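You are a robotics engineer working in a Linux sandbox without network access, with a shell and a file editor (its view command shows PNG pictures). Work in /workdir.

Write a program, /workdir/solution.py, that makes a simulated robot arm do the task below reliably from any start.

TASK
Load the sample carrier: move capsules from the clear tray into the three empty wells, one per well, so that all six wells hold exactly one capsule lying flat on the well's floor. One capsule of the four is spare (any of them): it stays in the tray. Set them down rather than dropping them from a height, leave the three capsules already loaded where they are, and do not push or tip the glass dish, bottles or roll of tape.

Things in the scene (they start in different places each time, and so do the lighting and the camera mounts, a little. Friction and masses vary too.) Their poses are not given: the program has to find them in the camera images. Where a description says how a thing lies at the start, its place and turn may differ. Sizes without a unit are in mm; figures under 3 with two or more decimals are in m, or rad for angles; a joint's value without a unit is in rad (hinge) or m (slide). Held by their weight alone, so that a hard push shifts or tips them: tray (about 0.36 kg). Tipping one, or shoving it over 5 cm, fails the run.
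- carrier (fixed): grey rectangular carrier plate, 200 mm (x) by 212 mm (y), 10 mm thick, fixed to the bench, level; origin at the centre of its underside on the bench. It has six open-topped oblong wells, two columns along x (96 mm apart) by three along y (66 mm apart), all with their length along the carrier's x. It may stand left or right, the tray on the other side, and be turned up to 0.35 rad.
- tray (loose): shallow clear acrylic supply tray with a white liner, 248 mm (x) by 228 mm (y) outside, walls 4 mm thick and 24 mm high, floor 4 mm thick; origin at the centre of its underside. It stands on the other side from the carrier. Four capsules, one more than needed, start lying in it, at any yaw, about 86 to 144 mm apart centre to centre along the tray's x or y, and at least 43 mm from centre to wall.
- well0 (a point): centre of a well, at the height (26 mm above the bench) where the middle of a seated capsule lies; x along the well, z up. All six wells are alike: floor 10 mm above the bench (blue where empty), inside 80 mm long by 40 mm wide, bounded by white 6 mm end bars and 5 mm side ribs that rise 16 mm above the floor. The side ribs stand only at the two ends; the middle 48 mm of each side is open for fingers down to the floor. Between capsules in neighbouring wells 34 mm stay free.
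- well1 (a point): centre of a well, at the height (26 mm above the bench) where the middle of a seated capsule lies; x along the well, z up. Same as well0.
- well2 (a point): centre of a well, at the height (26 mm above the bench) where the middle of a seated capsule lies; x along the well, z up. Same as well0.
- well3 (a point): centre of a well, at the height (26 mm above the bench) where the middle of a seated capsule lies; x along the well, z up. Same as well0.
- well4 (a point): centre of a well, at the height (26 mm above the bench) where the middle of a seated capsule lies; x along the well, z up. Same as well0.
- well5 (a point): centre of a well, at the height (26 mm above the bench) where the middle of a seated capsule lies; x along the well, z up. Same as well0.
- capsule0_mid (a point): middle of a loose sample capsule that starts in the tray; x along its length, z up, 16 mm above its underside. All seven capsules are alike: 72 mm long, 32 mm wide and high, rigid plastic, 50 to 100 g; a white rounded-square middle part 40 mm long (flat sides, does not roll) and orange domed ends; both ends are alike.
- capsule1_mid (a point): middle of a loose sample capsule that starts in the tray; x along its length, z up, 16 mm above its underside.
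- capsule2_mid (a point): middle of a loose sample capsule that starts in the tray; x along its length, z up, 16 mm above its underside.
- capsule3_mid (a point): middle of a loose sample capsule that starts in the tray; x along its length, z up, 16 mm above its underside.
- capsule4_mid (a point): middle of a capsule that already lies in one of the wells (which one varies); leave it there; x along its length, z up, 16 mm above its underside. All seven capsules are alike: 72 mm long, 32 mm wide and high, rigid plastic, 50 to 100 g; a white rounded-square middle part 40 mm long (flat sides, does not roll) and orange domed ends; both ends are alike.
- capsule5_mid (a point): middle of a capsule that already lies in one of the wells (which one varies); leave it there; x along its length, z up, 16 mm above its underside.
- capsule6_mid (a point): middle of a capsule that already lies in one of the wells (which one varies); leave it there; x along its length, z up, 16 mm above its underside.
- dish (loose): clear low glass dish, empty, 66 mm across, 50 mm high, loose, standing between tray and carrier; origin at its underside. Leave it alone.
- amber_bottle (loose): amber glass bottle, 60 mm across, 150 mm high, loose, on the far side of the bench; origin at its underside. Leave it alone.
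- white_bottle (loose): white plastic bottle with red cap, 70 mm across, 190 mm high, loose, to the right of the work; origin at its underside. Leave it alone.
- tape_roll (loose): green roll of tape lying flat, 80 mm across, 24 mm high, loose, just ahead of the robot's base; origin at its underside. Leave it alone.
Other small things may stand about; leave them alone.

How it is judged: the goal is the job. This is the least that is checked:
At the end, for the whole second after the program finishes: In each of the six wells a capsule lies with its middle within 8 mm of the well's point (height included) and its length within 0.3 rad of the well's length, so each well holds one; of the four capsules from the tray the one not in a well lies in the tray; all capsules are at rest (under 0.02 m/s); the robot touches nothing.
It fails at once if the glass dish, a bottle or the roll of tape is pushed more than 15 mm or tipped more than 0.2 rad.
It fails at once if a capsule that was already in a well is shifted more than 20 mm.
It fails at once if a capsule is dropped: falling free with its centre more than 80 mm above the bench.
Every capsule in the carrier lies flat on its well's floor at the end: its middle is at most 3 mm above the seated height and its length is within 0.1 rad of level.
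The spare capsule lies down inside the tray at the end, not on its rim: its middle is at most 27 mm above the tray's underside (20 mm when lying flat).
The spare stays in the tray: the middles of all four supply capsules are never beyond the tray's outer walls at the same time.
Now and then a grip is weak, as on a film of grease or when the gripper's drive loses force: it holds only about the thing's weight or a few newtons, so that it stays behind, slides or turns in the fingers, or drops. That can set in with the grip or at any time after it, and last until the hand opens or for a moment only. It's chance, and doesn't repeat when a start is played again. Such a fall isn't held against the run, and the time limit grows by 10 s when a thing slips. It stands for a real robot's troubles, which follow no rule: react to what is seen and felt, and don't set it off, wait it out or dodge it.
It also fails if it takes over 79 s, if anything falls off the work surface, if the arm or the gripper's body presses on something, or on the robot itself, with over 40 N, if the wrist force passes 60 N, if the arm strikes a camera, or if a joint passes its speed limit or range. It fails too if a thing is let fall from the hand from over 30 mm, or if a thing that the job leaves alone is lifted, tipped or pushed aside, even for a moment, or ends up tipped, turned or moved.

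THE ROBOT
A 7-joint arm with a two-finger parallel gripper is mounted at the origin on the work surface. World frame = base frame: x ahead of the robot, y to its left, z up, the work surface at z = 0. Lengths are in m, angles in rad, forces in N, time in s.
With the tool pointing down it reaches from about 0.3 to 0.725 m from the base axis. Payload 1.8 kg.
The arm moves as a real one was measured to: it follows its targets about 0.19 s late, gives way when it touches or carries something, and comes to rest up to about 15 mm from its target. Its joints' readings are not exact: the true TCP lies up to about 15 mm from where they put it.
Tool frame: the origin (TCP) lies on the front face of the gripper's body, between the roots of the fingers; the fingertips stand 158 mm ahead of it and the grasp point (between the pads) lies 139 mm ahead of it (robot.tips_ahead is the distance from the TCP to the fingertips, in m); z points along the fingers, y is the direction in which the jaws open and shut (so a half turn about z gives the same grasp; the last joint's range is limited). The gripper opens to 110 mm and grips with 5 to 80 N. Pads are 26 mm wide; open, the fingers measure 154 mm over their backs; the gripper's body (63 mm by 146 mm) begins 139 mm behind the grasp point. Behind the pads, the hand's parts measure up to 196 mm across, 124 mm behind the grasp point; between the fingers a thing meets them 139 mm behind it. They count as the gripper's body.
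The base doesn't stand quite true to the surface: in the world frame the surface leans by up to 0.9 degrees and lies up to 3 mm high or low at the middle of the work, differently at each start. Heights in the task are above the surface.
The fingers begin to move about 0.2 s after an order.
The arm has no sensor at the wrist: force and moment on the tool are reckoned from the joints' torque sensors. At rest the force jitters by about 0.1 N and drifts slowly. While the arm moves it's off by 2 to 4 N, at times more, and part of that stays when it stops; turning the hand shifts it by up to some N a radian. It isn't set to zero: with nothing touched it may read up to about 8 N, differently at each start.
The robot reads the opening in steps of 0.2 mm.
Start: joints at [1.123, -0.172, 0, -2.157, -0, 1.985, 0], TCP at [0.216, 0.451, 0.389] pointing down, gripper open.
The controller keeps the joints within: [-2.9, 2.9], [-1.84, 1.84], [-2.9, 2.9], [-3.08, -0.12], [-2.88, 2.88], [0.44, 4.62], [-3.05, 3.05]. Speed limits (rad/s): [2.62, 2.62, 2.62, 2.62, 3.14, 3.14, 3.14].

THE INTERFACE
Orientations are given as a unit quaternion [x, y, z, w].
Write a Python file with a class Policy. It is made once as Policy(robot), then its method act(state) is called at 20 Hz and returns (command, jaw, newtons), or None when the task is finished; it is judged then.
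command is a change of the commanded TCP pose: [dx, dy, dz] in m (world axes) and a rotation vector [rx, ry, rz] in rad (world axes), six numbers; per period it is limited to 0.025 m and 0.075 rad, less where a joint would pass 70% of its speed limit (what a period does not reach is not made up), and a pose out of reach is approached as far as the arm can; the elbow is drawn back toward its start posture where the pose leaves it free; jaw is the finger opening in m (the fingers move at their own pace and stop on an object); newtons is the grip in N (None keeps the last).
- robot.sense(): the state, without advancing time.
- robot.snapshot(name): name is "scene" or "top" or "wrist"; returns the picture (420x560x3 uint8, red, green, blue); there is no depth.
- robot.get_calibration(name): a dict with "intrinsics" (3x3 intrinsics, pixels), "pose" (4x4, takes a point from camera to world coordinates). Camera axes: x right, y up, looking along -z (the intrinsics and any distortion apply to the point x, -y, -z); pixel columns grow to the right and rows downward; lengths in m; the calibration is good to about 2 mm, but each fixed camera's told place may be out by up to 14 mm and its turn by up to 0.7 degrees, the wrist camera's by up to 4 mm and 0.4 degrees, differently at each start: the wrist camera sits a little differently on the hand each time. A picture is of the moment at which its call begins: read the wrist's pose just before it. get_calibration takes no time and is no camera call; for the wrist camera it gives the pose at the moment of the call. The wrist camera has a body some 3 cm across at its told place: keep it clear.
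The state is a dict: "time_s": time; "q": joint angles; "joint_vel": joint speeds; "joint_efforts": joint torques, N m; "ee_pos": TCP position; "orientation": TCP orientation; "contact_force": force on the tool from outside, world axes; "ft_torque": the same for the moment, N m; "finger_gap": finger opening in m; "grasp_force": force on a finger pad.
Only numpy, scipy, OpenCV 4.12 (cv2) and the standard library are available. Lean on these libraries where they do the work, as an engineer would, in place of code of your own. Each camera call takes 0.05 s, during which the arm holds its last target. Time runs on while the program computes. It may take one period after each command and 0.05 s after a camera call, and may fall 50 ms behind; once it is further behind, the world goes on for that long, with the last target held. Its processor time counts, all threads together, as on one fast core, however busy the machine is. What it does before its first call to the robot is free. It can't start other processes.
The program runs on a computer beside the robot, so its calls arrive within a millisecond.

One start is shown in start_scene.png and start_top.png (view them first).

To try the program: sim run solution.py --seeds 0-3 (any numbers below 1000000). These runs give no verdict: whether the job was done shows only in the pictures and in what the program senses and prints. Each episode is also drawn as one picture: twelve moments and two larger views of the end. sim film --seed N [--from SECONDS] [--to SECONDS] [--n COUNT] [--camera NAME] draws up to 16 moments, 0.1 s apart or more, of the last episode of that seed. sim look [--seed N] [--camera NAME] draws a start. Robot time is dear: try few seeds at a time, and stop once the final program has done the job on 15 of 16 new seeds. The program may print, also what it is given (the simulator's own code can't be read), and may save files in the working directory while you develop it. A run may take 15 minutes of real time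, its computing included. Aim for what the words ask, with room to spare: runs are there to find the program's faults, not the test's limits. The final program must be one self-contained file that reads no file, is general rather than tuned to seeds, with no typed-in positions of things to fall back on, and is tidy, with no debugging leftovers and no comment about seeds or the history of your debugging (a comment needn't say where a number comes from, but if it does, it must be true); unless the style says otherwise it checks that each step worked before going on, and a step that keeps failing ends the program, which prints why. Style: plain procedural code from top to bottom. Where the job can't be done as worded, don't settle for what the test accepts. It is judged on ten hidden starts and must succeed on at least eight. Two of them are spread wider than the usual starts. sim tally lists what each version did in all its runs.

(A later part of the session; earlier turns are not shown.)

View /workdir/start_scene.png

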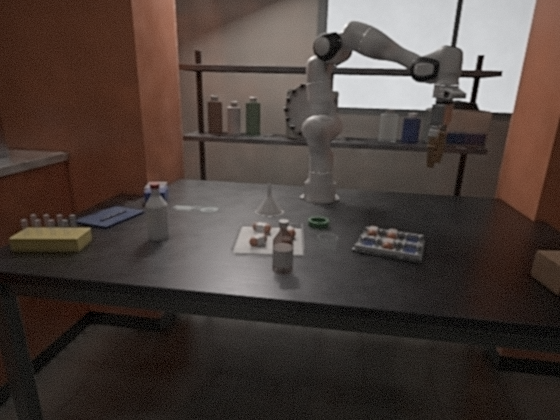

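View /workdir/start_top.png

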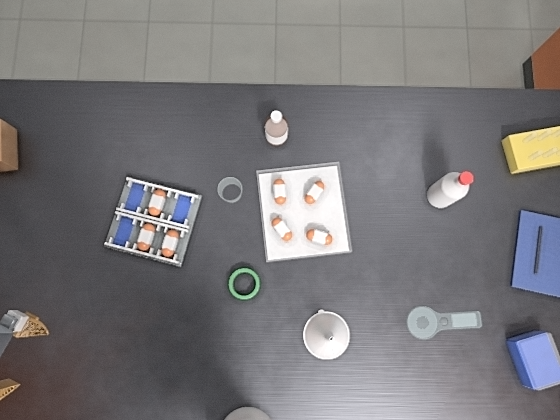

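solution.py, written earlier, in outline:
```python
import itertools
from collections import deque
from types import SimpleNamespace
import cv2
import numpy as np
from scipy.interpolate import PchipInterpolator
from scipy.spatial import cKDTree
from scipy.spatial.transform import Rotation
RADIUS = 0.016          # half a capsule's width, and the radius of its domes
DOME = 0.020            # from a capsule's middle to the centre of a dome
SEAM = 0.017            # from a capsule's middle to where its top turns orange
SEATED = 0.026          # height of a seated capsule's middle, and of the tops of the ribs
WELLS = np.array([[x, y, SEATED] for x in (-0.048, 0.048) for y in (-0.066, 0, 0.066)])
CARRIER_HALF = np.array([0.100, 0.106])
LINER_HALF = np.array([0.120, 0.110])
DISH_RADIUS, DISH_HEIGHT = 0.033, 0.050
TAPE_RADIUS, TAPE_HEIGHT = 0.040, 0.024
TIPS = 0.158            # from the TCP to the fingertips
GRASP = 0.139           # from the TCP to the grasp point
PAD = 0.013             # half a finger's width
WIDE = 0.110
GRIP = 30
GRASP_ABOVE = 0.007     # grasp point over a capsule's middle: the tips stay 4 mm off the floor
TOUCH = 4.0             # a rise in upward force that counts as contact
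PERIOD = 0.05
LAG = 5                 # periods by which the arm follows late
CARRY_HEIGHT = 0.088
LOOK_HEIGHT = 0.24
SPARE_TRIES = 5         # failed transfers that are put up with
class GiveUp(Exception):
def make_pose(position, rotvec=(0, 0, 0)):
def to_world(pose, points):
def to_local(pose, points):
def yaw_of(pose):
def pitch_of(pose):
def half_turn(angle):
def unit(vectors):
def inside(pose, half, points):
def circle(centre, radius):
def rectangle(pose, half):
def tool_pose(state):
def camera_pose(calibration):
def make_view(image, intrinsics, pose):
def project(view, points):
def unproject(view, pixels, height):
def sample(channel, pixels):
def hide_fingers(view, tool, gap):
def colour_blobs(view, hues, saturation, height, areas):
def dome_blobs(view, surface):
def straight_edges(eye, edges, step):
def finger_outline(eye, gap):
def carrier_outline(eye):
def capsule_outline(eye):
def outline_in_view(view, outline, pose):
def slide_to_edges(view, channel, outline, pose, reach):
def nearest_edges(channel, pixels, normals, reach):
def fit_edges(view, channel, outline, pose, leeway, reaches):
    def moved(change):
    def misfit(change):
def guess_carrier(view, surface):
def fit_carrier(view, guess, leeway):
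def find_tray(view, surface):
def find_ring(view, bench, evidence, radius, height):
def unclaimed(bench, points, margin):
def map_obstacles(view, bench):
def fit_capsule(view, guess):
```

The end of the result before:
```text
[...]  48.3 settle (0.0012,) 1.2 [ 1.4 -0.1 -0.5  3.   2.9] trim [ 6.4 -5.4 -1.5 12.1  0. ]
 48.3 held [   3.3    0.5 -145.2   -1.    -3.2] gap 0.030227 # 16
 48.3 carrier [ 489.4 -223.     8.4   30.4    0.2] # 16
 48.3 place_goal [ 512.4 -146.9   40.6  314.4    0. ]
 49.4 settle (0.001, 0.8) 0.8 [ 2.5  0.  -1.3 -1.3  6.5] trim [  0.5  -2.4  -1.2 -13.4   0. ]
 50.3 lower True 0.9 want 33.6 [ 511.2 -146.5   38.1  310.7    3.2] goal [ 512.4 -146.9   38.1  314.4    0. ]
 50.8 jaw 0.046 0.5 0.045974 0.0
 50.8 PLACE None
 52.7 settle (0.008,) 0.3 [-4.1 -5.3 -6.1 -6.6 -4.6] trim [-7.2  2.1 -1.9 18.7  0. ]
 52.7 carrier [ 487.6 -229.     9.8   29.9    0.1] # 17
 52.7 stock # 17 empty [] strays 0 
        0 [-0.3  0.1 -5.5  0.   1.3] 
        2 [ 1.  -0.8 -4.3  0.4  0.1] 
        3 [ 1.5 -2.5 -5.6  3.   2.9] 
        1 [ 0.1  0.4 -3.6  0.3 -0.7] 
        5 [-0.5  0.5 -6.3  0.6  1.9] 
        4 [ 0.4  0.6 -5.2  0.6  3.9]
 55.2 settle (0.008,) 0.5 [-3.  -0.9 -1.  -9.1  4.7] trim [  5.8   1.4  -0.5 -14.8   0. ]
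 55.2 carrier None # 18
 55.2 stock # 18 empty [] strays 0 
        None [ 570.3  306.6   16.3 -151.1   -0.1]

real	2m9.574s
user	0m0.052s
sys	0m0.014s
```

View /workdir/pics/film_2_1.png

```bash
cd /workdir; cat > show.py <<'E'
import sys,pickle,cv2,numpy as np
D=pickle.load(open(f'd/run_{sys.argv[1]}.pk','rb'))
ids=[int(x) for x in sys.argv[2:]]
a=[D['shots'][i]['im'][...,::-1].copy() for i in ids]
for x,i in zip(a,ids): cv2.putText(x,str(i),(5,20),0,.7,(0,255,0),2)
while len(a)%3: a.append(0*a[0])
cv2.imwrite('m2.png',np.vstack([np.hstack(a[i:i+3]) for i in range(0,len(a),3)]))
E
python3 show.py 988_2737 2 3 4 5 6 7 11 15 16
cat > tr.py <<'E'
import sys,pickle
from solution import *
np.set_printoptions(precision=1,suppress=True,linewidth=170,floatmode='fixed')
D=pickle.load(open(f'd/run_{sys.argv[1]}.pk','rb'))
for st,g,tr in D['log']:
    if float(sys.argv[2])<=st['time_s']<=float(sys.argv[3]): print('%.2f'%st['time_s'],g*1000,(hand_reading(st)-g)*1000,tr*1000,st['contact_force'],'%.1f %.1f'%(st['finger_gap']*1000,st['grasp_force']))
E
python3 tr.py 988_2737 22.9 27.5
```

View /workdir/m2.png

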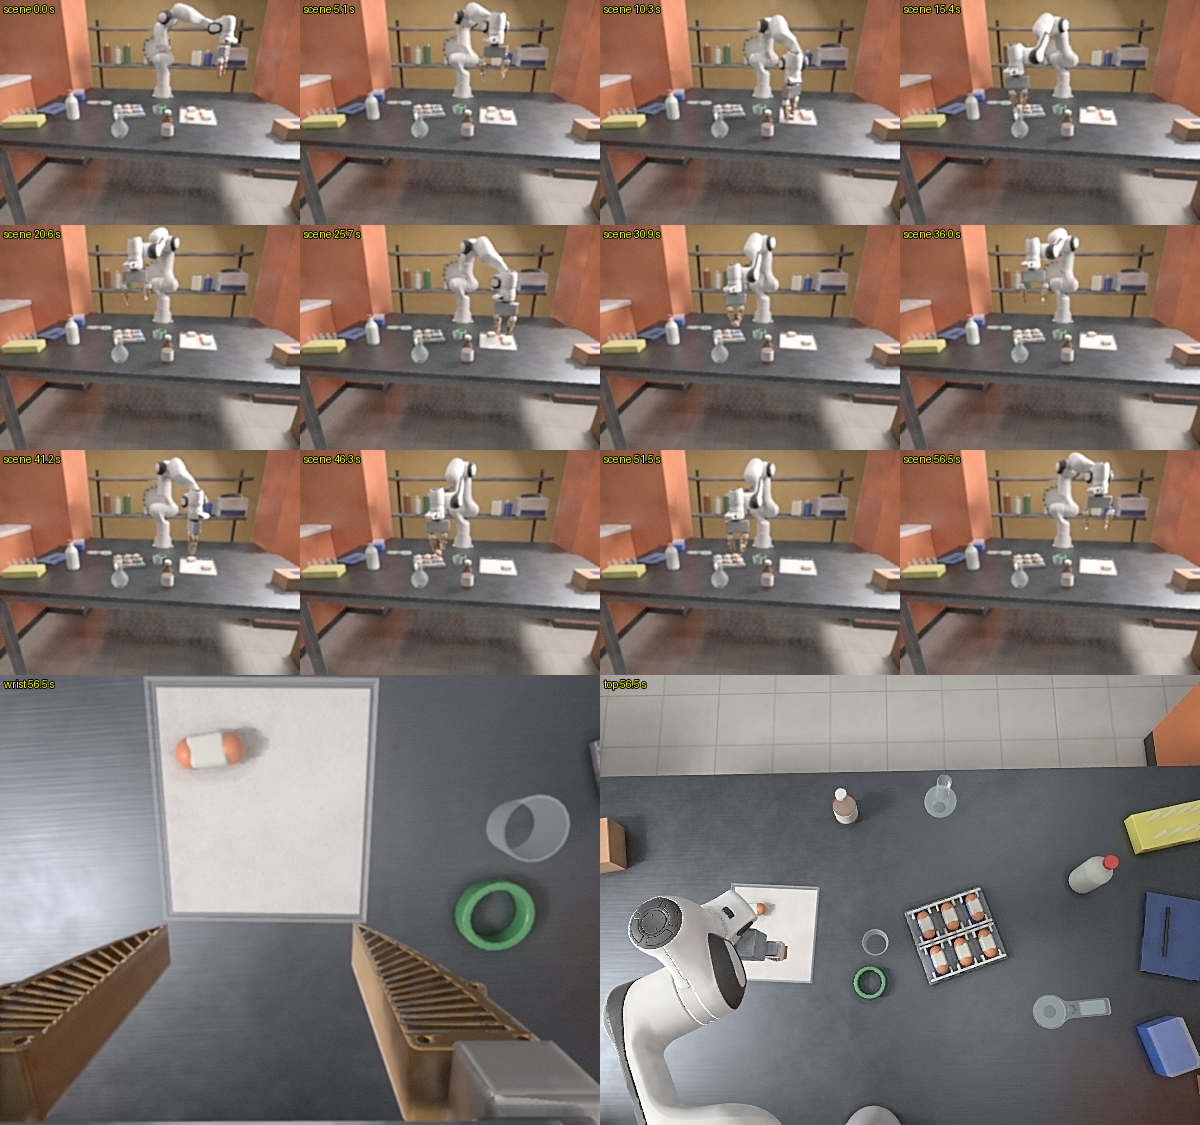

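```text
22.93 [ 474.2  293.3   94.3 -442.4    0.0] [ -8.1 -15.0  46.0  98.0  -2.3] [  6.9   2.4  -1.2 -13.3   0.0] [-4.9 -1.1 -0.3] 55.9 0.0
22.98 [ 474.5  293.7   93.0 -445.7    0.0] [ -6.8 -12.3  33.1  74.8   1.7] [  6.6   2.7  -1.2 -13.3   0.0] [-6.2 -2.2 -1.2] 55.9 0.0
23.03 [ 474.5  293.7   93.0 -445.7    0.0] [-5.6 -9.4 20.5 52.1  6.3] [  6.6   3.0  -1.2 -13.6   0.0] [-7.1 -0.9 -1.4] 55.9 0.0
23.08 [ 474.5  293.7   93.0 -445.7    0.0] [-4.7 -6.9 10.1 33.9 10.9] [  6.8   3.4  -1.2 -14.3   0.0] [-6.4  0.1 -1.5] 55.9 0.0
23.13 [ 474.5  293.7   93.0 -445.7    0.0] [-4.0 -4.7  2.3 20.7 15.3] [  7.1   3.8  -1.2 -15.3   0.0] [-6.6 -1.6 -2.1] 55.9 0.0
23.18 [ 474.5  293.7   93.0 -445.7    0.0] [-3.4 -3.0 -3.0 11.7 19.0] [  7.5   4.1  -0.7 -16.4   0.0] [-6.5 -1.3 -2.0] 55.9 0.0
23.23 [ 474.5  293.7   93.0 -445.7    0.0] [-2.8 -1.6 -5.8  5.6 21.4] [  7.9   4.4   0.1 -17.1   0.0] [-5.7 -1.7 -1.7] 55.9 0.0
23.28 [ 474.5  293.7   93.0 -445.7    0.0] [-1.7 -0.5 -6.5  1.5 21.8] [  8.1   4.4   0.9 -17.3   0.0] [-6.2 -1.5 -1.1] 55.9 0.0
23.33 [ 474.5  293.7   93.0 -445.7    0.0] [-0.2  0.5 -5.9 -1.4 19.9] [  8.1   4.4   1.7 -17.1   0.0] [-6.5 -1.9 -1.0] 55.9 0.0
23.38 [ 474.5  293.7   93.0 -445.7    0.0] [ 1.6  1.5 -4.5 -3.3 17.0] [  7.9   4.2   2.3 -16.7   0.0] [-6.2 -2.0 -0.9] 55.9 0.0
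23.43 [ 474.5  293.7   93.0 -445.7    0.0] [ 3.4  2.4 -3.0 -4.3 14.1] [  7.5   3.9   2.7 -16.2   0.0] [-6.0 -1.7 -1.2] 55.9 0.0
23.48 [ 474.5  293.7   93.0 -445.7    0.0] [ 5.1  3.2 -1.7 -4.7 11.4] [  6.8   3.4   2.9 -15.5   0.0] [-6.4 -1.7 -0.6] 55.9 0.0
23.53 [ 474.5  293.7   93.0 -445.7    0.0] [ 6.4  3.7 -0.8 -4.7  9.2] [  6.0   2.9   3.0 -14.9   0.0] [-6.2 -1.5 -1.0] 55.9 0.0
23.58 [ 474.5  293.7   93.0 -445.7    0.0] [ 7.3  4.0 -0.2 -4.8  7.5] [  5.0   2.4   3.0 -14.3   0.0] [-6.4 -1.1 -1.0] 55.9 0.0
23.63 [ 474.5  293.7   93.0 -445.7    0.0] [ 7.7  3.9 -0.1 -4.8  6.3] [  4.0   1.9   3.1 -13.7   0.0] [-6.4 -1.4 -1.2] 55.9 0.0
23.68 [ 474.5  293.7   93.0 -445.7    0.0] [ 7.9  3.6 -0.2 -4.9  5.6] [  3.0   1.4   3.1 -13.0   0.0] [-6.5 -1.3 -1.4] 55.9 0.0
23.73 [ 474.5  293.7   93.0 -445.7    0.0] [ 7.9  3.4 -0.4 -4.9  4.9] [  2.0   1.0   3.1 -12.4   0.0] [-6.2 -1.3 -1.3] 55.9 0.0
23.78 [ 474.5  293.7   93.0 -445.7    0.0] [ 8.0  3.2 -0.5 -4.9  4.2] [  0.9   0.6   3.2 -11.8   0.0] [-6.0 -1.1 -1.2] 55.9 0.0
23.83 [ 474.5  293.7   93.0 -445.7    0.0] [ 8.0  3.0 -0.6 -4.8  3.4] [ -0.1   0.2   3.3 -11.1   0.0] [-5.9 -1.7 -1.0] 55.9 0.0
23.88 [ 474.5  293.7   93.0 -445.7    0.0] [ 8.1  2.9 -0.6 -4.6  2.5] [ -1.2  -0.2   3.3 -10.6   0.0] [-6.1 -1.3 -1.2] 55.9 0.0
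23.93 [ 474.5  293.7   93.0 -445.7    0.0] [ 8.2  2.8 -0.5 -4.2  1.6] [ -2.2  -0.5   3.4 -10.0   0.0] [-6.0 -1.3 -1.4] 55.9 0.0
23.98 [ 474.5  293.7   93.0 -445.7    0.0] [ 8.1  2.7 -0.4 -3.9  0.6] [-3.3 -0.9  3.5 -9.5  0.0] [-6.0 -0.9 -1.2] 55.9 0.0
24.03 [ 474.5  293.7   93.0 -445.7    0.0] [ 7.7  2.4 -0.3 -3.4 -0.4] [-4.3 -1.2  3.5 -9.0  0.0] [-5.6 -1.2 -1.3] 55.9 0.0
24.08 [ 474.5  293.7   93.0 -445.7    0.0] [ 7.2  2.0 -0.2 -2.9 -1.3] [-5.2 -1.5  3.5 -8.7  0.0] [-5.8 -1.5 -1.6] 55.9 0.0
24.13 [ 474.5  293.7   93.0 -445.7    0.0] [ 6.4  1.5 -0.1 -2.4 -2.2] [-6.0 -1.7  3.5 -8.4  0.0] [-5.9 -1.4 -1.3] 55.9 0.0
24.18 [ 474.5  293.7   93.0 -445.7    0.0] [ 5.5  0.9 -0.1 -1.8 -3.1] [-6.8 -1.8  3.5 -8.1  0.0] [-6.0 -1.1 -0.9] 55.9 0.0
24.23 [ 474.4  293.9   91.5 -445.0    0.0] [ 4.7  0.1  1.5 -1.9 -3.9] [-7.4 -1.8  3.5 -8.0  0.0] [-5.9 -1.1 -1.0] 55.9 0.0
24.33 [ 474.1  294.3   87.4 -443.2    0.0] [ 3.0 -1.3  5.8 -3.4 -4.7] [-7.7 -1.7  3.5 -7.8  0.0] [-5.9 -1.2 -0.9] 55.9 0.0
24.38 [ 473.6  295.0   81.5 -440.6    0.0] [ 2.6 -2.3 11.8 -5.9 -4.9] [-7.9 -1.6  3.5 -7.7  0.0] [-6.0 -0.8 -1.2] 55.9 0.0
24.43 [ 473.0  295.7   74.9 -437.7    0.0] [ 2.2 -3.4 18.3 -8.5 -5.0] [-8.0 -1.4  3.5 -7.7  0.0] [-6.2 -1.0 -0.7] 55.9 0.0
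24.48 [ 472.5  296.3   69.0 -435.1    0.0] [  1.7  -4.4  23.7 -10.5  -4.8] [-7.9 -1.2  3.5 -7.7  0.0] [-5.6 -0.9 -0.4] 55.9 0.0
24.53 [ 472.1  296.8   64.9 -433.3    0.0] [  0.7  -5.3  26.4 -11.3  -4.2] [-7.7 -0.9  3.5 -7.7  0.0] [-5.7 -1.0 -0.3] 55.9 0.0
24.58 [ 472.0  297.0   63.4 -432.6    0.0] [ -0.6  -5.6  25.6 -10.7  -4.5] [-7.4 -0.5  3.5 -7.7  0.0] [-5.3 -1.2 -0.3] 55.9 0.0
24.63 [ 472.0  297.0   63.4 -432.6    0.0] [-2.1 -5.4 22.5 -9.0 -4.8] [-6.9 -0.0  3.5 -7.6  0.0] [-5.4 -1.5 -0.1] 55.9 0.0
24.68 [ 472.0  297.0   63.4 -432.6    0.0] [-3.7 -5.2 18.7 -7.1 -4.7] [-6.3  0.5  3.5 -7.3  0.0] [-5.8 -1.2 -0.1] 55.9 0.0
24.73 [ 472.0  297.0   63.4 -432.6    0.0] [-5.3 -4.8 14.7 -5.3 -3.7] [-5.5  1.0  3.5 -6.9  0.0] [-6.3 -1.4 -0.5] 55.9 0.0
24.78 [ 472.0  297.0   63.4 -432.6    0.0] [-6.6 -4.6 11.1 -3.9 -2.3] [-4.7  1.6  2.3 -6.5  0.0] [-6.6 -1.0 -1.0] 55.9 0.0
24.83 [ 472.0  297.0   63.4 -432.6    0.0] [-7.4 -4.3  8.3 -2.9 -0.9] [-3.7  2.1  1.2 -6.1  0.0] [-6.7 -1.7 -1.0] 55.9 0.0
24.88 [ 472.0  297.0   63.4 -432.6    0.0] [-7.6 -4.1  6.4 -2.4 -0.2] [-2.7  2.7  0.4 -5.8  0.0] [-6.1 -2.1 -0.3] 55.9 0.0
24.93 [ 472.0  297.0   63.4 -432.6    0.0] [-7.5 -3.9  5.1 -2.3 -0.3] [-1.7  3.2 -0.3 -5.5  0.0] [-6.0 -1.7 -0.5] 55.9 0.0
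24.98 [ 472.0  297.0   63.4 -432.6    0.0] [-7.2 -3.9  4.2 -2.4 -0.8] [-0.8  3.7 -0.8 -5.2  0.0] [-6.1 -1.8 -0.5] 55.9 0.0
25.03 [ 472.0  297.0   63.4 -432.6    0.0] [-6.8 -3.9  3.6 -2.5 -1.5] [ 0.1  4.2 -1.3 -4.9  0.0] [-5.9 -1.9 -0.4] 55.9 0.0
25.08 [ 472.0  297.0   63.4 -432.6    0.0] [-6.5 -4.0  3.1 -2.8 -2.1] [ 0.9  4.7 -1.7 -4.5  0.0] [-5.8 -1.7 -0.3] 55.9 0.0
25.13 [ 472.0  297.0   63.4 -432.6    0.0] [-6.0 -4.0  2.6 -3.0 -2.7] [ 1.7  5.2 -2.1 -4.1  0.0] [-6.2 -1.6 -0.3] 55.9 0.0
25.18 [ 472.0  297.0   63.4 -432.6    0.0] [-5.4 -3.9  2.3 -3.2 -3.1] [ 2.4  5.7 -2.4 -3.7  0.0] [-6.2 -1.7 -0.1] 55.9 0.0
25.23 [ 472.0  297.0   63.4 -432.6    0.0] [-4.8 -3.7  2.0 -3.4 -3.6] [ 3.0  6.2 -2.6 -3.3  0.0] [-6.4 -1.6 -0.1] 55.9 0.0
25.28 [ 472.0  297.0   63.4 -432.6    0.0] [-4.0 -3.3  1.8 -3.4 -4.0] [ 3.6  6.6 -2.9 -2.8  0.0] [-6.0 -1.5 -0.1] 55.9 0.0
25.33 [ 472.0  297.0   63.4 -432.6    0.0] [-3.2 -2.8  1.6 -3.4 -4.4] [ 4.0  7.0 -3.1 -2.4  0.0] [-6.2 -1.6 -0.2] 55.9 0.0
25.38 [ 472.0  297.0   63.4 -432.6    0.0] [-2.3 -2.3  1.3 -3.3 -4.9] [ 4.3  7.3 -3.2 -2.0  0.0] [-6.4 -1.7 -0.5] 55.9 0.0
25.43 [ 472.0  297.0   60.4 -432.6    0.0] [-1.6 -1.8  4.1 -3.2 -5.2] [ 4.5  7.5 -3.2 -1.6  0.0] [-6.3 -1.8 -0.1] 55.9 0.0
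25.48 [ 472.0  297.0   57.4 -432.6    0.0] [-0.8 -1.3  6.8 -3.0 -5.6] [ 4.6  7.7 -3.2 -1.2  0.0] [-6.4 -1.8 -0.6] 55.9 0.0
25.53 [ 472.0  297.0   54.4 -432.6    0.0] [-0.2 -0.9  9.4 -2.8 -5.9] [ 4.6  7.8 -3.2 -0.8  0.0] [-6.1 -1.7 -0.6] 55.9 0.0
25.58 [ 472.0  297.0   51.4 -432.6    0.0] [ 0.3 -0.5 11.8 -2.6 -6.2] [ 4.6  7.9 -3.2 -0.5  0.0] [-6.2 -1.5 -0.3] 55.9 0.0
25.63 [ 472.0  297.0   48.4 -432.6    0.0] [ 0.7 -0.0 13.7 -2.3 -6.5] [ 4.5  7.9 -3.2 -0.2  0.0] [-6.2 -2.0  0.0] 55.9 0.0
25.68 [ 472.0  297.0   45.4 -432.6    0.0] [ 1.0  0.3 15.0 -2.1 -6.8] [ 4.4  7.8 -3.2  0.1  0.0] [-5.8 -1.6 -0.2] 55.9 0.0
25.73 [ 472.0  297.0   42.4 -432.6    0.0] [ 1.2  0.6 15.8 -1.8 -6.7] [ 4.2  7.8 -3.2  0.3  0.0] [-5.3 -1.7  0.1] 55.9 0.0
25.78 [ 472.0  297.0   39.4 -432.6    0.0] [ 1.3  1.0 16.1 -1.6 -6.4] [ 4.0  7.6 -3.2  0.5  0.0] [-5.5 -1.3  0.2] 55.9 0.0
25.83 [ 472.0  297.0   36.6 -432.6    0.0] [ 1.4  1.2 15.9 -1.5 -6.0] [ 3.9  7.5 -3.2  0.7  0.0] [-5.7 -1.1  0.2] 55.9 0.0
25.88 [ 472.0  297.0   34.3 -432.6    0.0] [ 1.5  1.5 15.1 -1.4 -5.4] [ 3.7  7.3 -3.2  0.9  0.0] [-6.1 -1.0 -0.5] 55.9 0.0
25.93 [ 472.0  297.0   32.2 -432.6    0.0] [ 1.6  1.7 13.8 -1.4 -4.8] [ 3.4  7.1 -3.2  1.1  0.0] [-5.8 -0.9 -0.2] 55.9 0.0
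25.98 [ 472.0  297.0   30.5 -432.6    0.0] [ 1.7  1.8 12.3 -1.4 -4.2] [ 3.2  6.8 -3.2  1.3  0.0] [-5.2 -1.5 -0.3] 55.9 0.0
26.03 [ 472.0  297.0   29.1 -432.6    0.0] [ 1.7  1.9 10.6 -1.5 -3.6] [ 3.0  6.6 -3.2  1.5  0.0] [-5.4 -2.3 -0.4] 55.9 0.0
26.08 [ 472.0  297.0   27.8 -432.6    0.0] [ 1.8  1.9  8.9 -1.6 -3.1] [ 2.8  6.3 -3.2  1.7  0.0] [-5.5 -2.5 -0.7] 55.9 0.0
26.13 [ 472.0  297.0   27.4 -432.6    0.0] [ 1.8  1.9  6.6 -1.7 -2.7] [ 2.5  6.1 -3.2  1.9  0.0] [-6.4 -2.4 -1.4] 55.9 0.0
26.18 [ 472.0  297.0   27.4 -432.6    0.0] [ 1.8  1.8  4.3 -1.8 -2.4] [ 2.3  5.8 -3.2  2.2  0.0] [-6.3 -1.8 -1.4] 55.9 0.0
26.23 [ 472.0  297.0   30.0 -432.6    0.0] [ 1.9  1.8  0.0 -1.9 -2.4] [ 2.3  5.8 -3.2  2.2  0.0] [-7.0 -2.3  4.3] 55.9 3.6
26.28 [ 472.0  297.0   31.0 -432.6    0.0] [ 2.1  1.9 -1.1 -1.7 -3.1] [ 2.0  5.6 -3.3  2.4  0.0] [-8.4 -3.0  5.9] 55.9 3.5
26.33 [ 472.0  297.0   32.0 -432.6    0.0] [ 2.3  2.1 -1.7 -1.4 -3.9] [ 1.7  5.3 -3.3  2.6  0.0] [-7.1 -2.6  2.6] 55.9 1.8
26.38 [ 472.0  297.0   32.0 -432.6    0.0] [ 2.3  2.0 -1.7 -1.2 -4.3] [ 1.7  5.3 -3.3  2.6  0.0] [-7.3 -2.3  2.5] 55.9 1.9
26.43 [ 472.0  297.0   32.0 -432.6    0.0] [ 2.3  2.1 -1.7 -1.1 -4.6] [ 1.7  5.3 -3.3  2.6  0.0] [-7.2 -2.6  2.2] 55.9 1.9
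26.48 [ 472.0  297.0   32.0 -432.6    0.0] [ 2.3  2.1 -1.6 -1.1 -4.9] [ 1.7  5.3 -3.3  2.6  0.0] [-7.2 -2.5  2.0] 55.9 1.6
26.53 [ 472.0  297.0   32.0 -432.6    0.0] [ 2.3  2.1 -1.6 -1.2 -5.0] [ 1.7  5.3 -3.3  2.6  0.0] [-7.5 -2.6  1.8] 55.9 1.6
26.58 [ 472.0  297.0   32.0 -432.6    0.0] [ 2.3  2.1 -1.7 -1.2 -5.0] [ 1.7  5.3 -3.3  2.6  0.0] [-7.1 -2.4  2.1] 55.9 1.7
26.63 [ 472.0  297.0   32.0 -432.6    0.0] [ 2.7  2.7 -1.5 -1.4 -5.8] [ 1.7  5.3 -3.3  2.6  0.0] [-5.8 -1.2  0.0] 46.9 0.4
26.68 [ 472.0  297.0   32.0 -432.6    0.0] [ 3.0  2.9 -1.5 -1.6 -6.4] [ 1.7  5.3 -3.3  2.6  0.0] [-5.0 -2.2  1.8] 30.6 31.7
26.73 [ 472.0  297.0   32.7 -432.6    0.0] [ 3.1  2.9 -2.2 -1.8 -6.6] [ 1.3  4.9 -3.1  2.8  0.0] [-6.2 -1.7  0.0] 30.4 30.1
26.78 [ 472.0  297.0   34.8 -432.6    0.0] [ 3.0  2.9 -4.4 -1.8 -6.6] [ 1.0  4.6 -3.1  3.0  0.0] [-6.2 -1.6  0.4] 30.4 30.1
26.83 [ 472.0  297.0   38.3 -432.6    0.0] [ 3.0  2.9 -7.9 -1.9 -6.6] [ 0.6  4.2 -3.1  3.3  0.0] [-6.2 -1.7  1.0] 30.4 30.2
26.88 [ 472.0  297.0   42.9 -432.6    0.0] [  3.0   2.9 -12.5  -1.8  -6.5] [ 0.2  3.8 -3.1  3.5  0.0] [-6.1 -1.8  0.3] 30.4 30.2
26.93 [ 472.0  297.0   48.5 -432.6    0.0] [  3.1   2.9 -18.0  -1.7  -6.4] [-0.2  3.4 -3.1  3.7  0.0] [-5.9 -1.7 -1.1] 30.4 30.1
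26.98 [ 472.0  297.0   54.8 -432.6    0.0] [  3.2   2.9 -24.2  -1.6  -6.4] [-0.6  3.1 -3.1  3.9  0.0] [-6.3 -1.9 -2.4] 30.4 30.1
27.03 [ 472.0  297.0   61.5 -432.6    0.0] [  3.5   2.8 -30.5  -1.5  -6.7] [-1.1  2.7 -3.1  4.1  0.0] [-6.2 -1.8 -2.9] 30.4 30.0
27.08 [ 472.0  297.0   68.4 -432.6    0.0] [  4.2   2.9 -36.2  -1.4  -7.8] [-1.6  2.3 -3.1  4.3  0.0] [-6.2 -2.4 -3.4] 30.4 30.0
27.13 [ 472.0  297.0   75.2 -432.6    0.0] [  5.4   3.2 -40.6  -1.4  -9.7] [-2.3  1.9 -3.1  4.5  0.0] [-5.8 -2.7 -3.8] 30.4 30.0
27.18 [ 472.0  297.0   81.5 -432.6    0.0] [  6.3   3.4 -43.3  -1.5 -11.4] [-3.2  1.5 -3.1  4.7  0.0] [-6.2 -2.7 -4.1] 30.4 30.0
27.23 [ 472.0  297.0   87.1 -432.6    0.0] [  6.6   3.1 -44.1  -1.5 -12.4] [-4.0  1.1 -3.1  4.9  0.0] [-5.7 -2.6 -4.4] 30.4 30.0
27.28 [ 472.0  297.0   91.7 -432.6    0.0] [  6.5   2.7 -42.9  -1.5 -13.0] [-4.9  0.7 -3.1  5.1  0.0] [-6.2 -2.5 -4.6] 30.4 30.0
27.33 [ 472.0  297.0   95.1 -432.6    0.0] [  6.2   2.2 -39.7  -1.5 -13.6] [-5.7  0.4 -3.1  5.3  0.0] [-5.9 -2.4 -3.9] 30.4 30.0
27.38 [ 472.0  297.0   97.3 -432.6    0.0] [  5.7   1.8 -34.7  -1.5 -14.4] [-6.4  0.2 -3.1  5.5  0.0] [-6.3 -1.3 -3.7] 30.4 30.0
27.43 [ 472.0  297.0   98.0 -432.6    0.0] [  5.2   1.5 -28.2  -1.3 -15.4] [-7.1  0.0 -3.1  5.7  0.0] [-6.6 -1.6 -3.1] 30.4 30.0
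27.48 [ 472.5  296.3   98.0 -431.8    0.0] [  4.2   1.9 -21.3  -2.0 -16.6] [-7.7 -0.2 -3.1  5.8  0.0] [-6.6 -2.8 -2.9] 30.4 30.0
```

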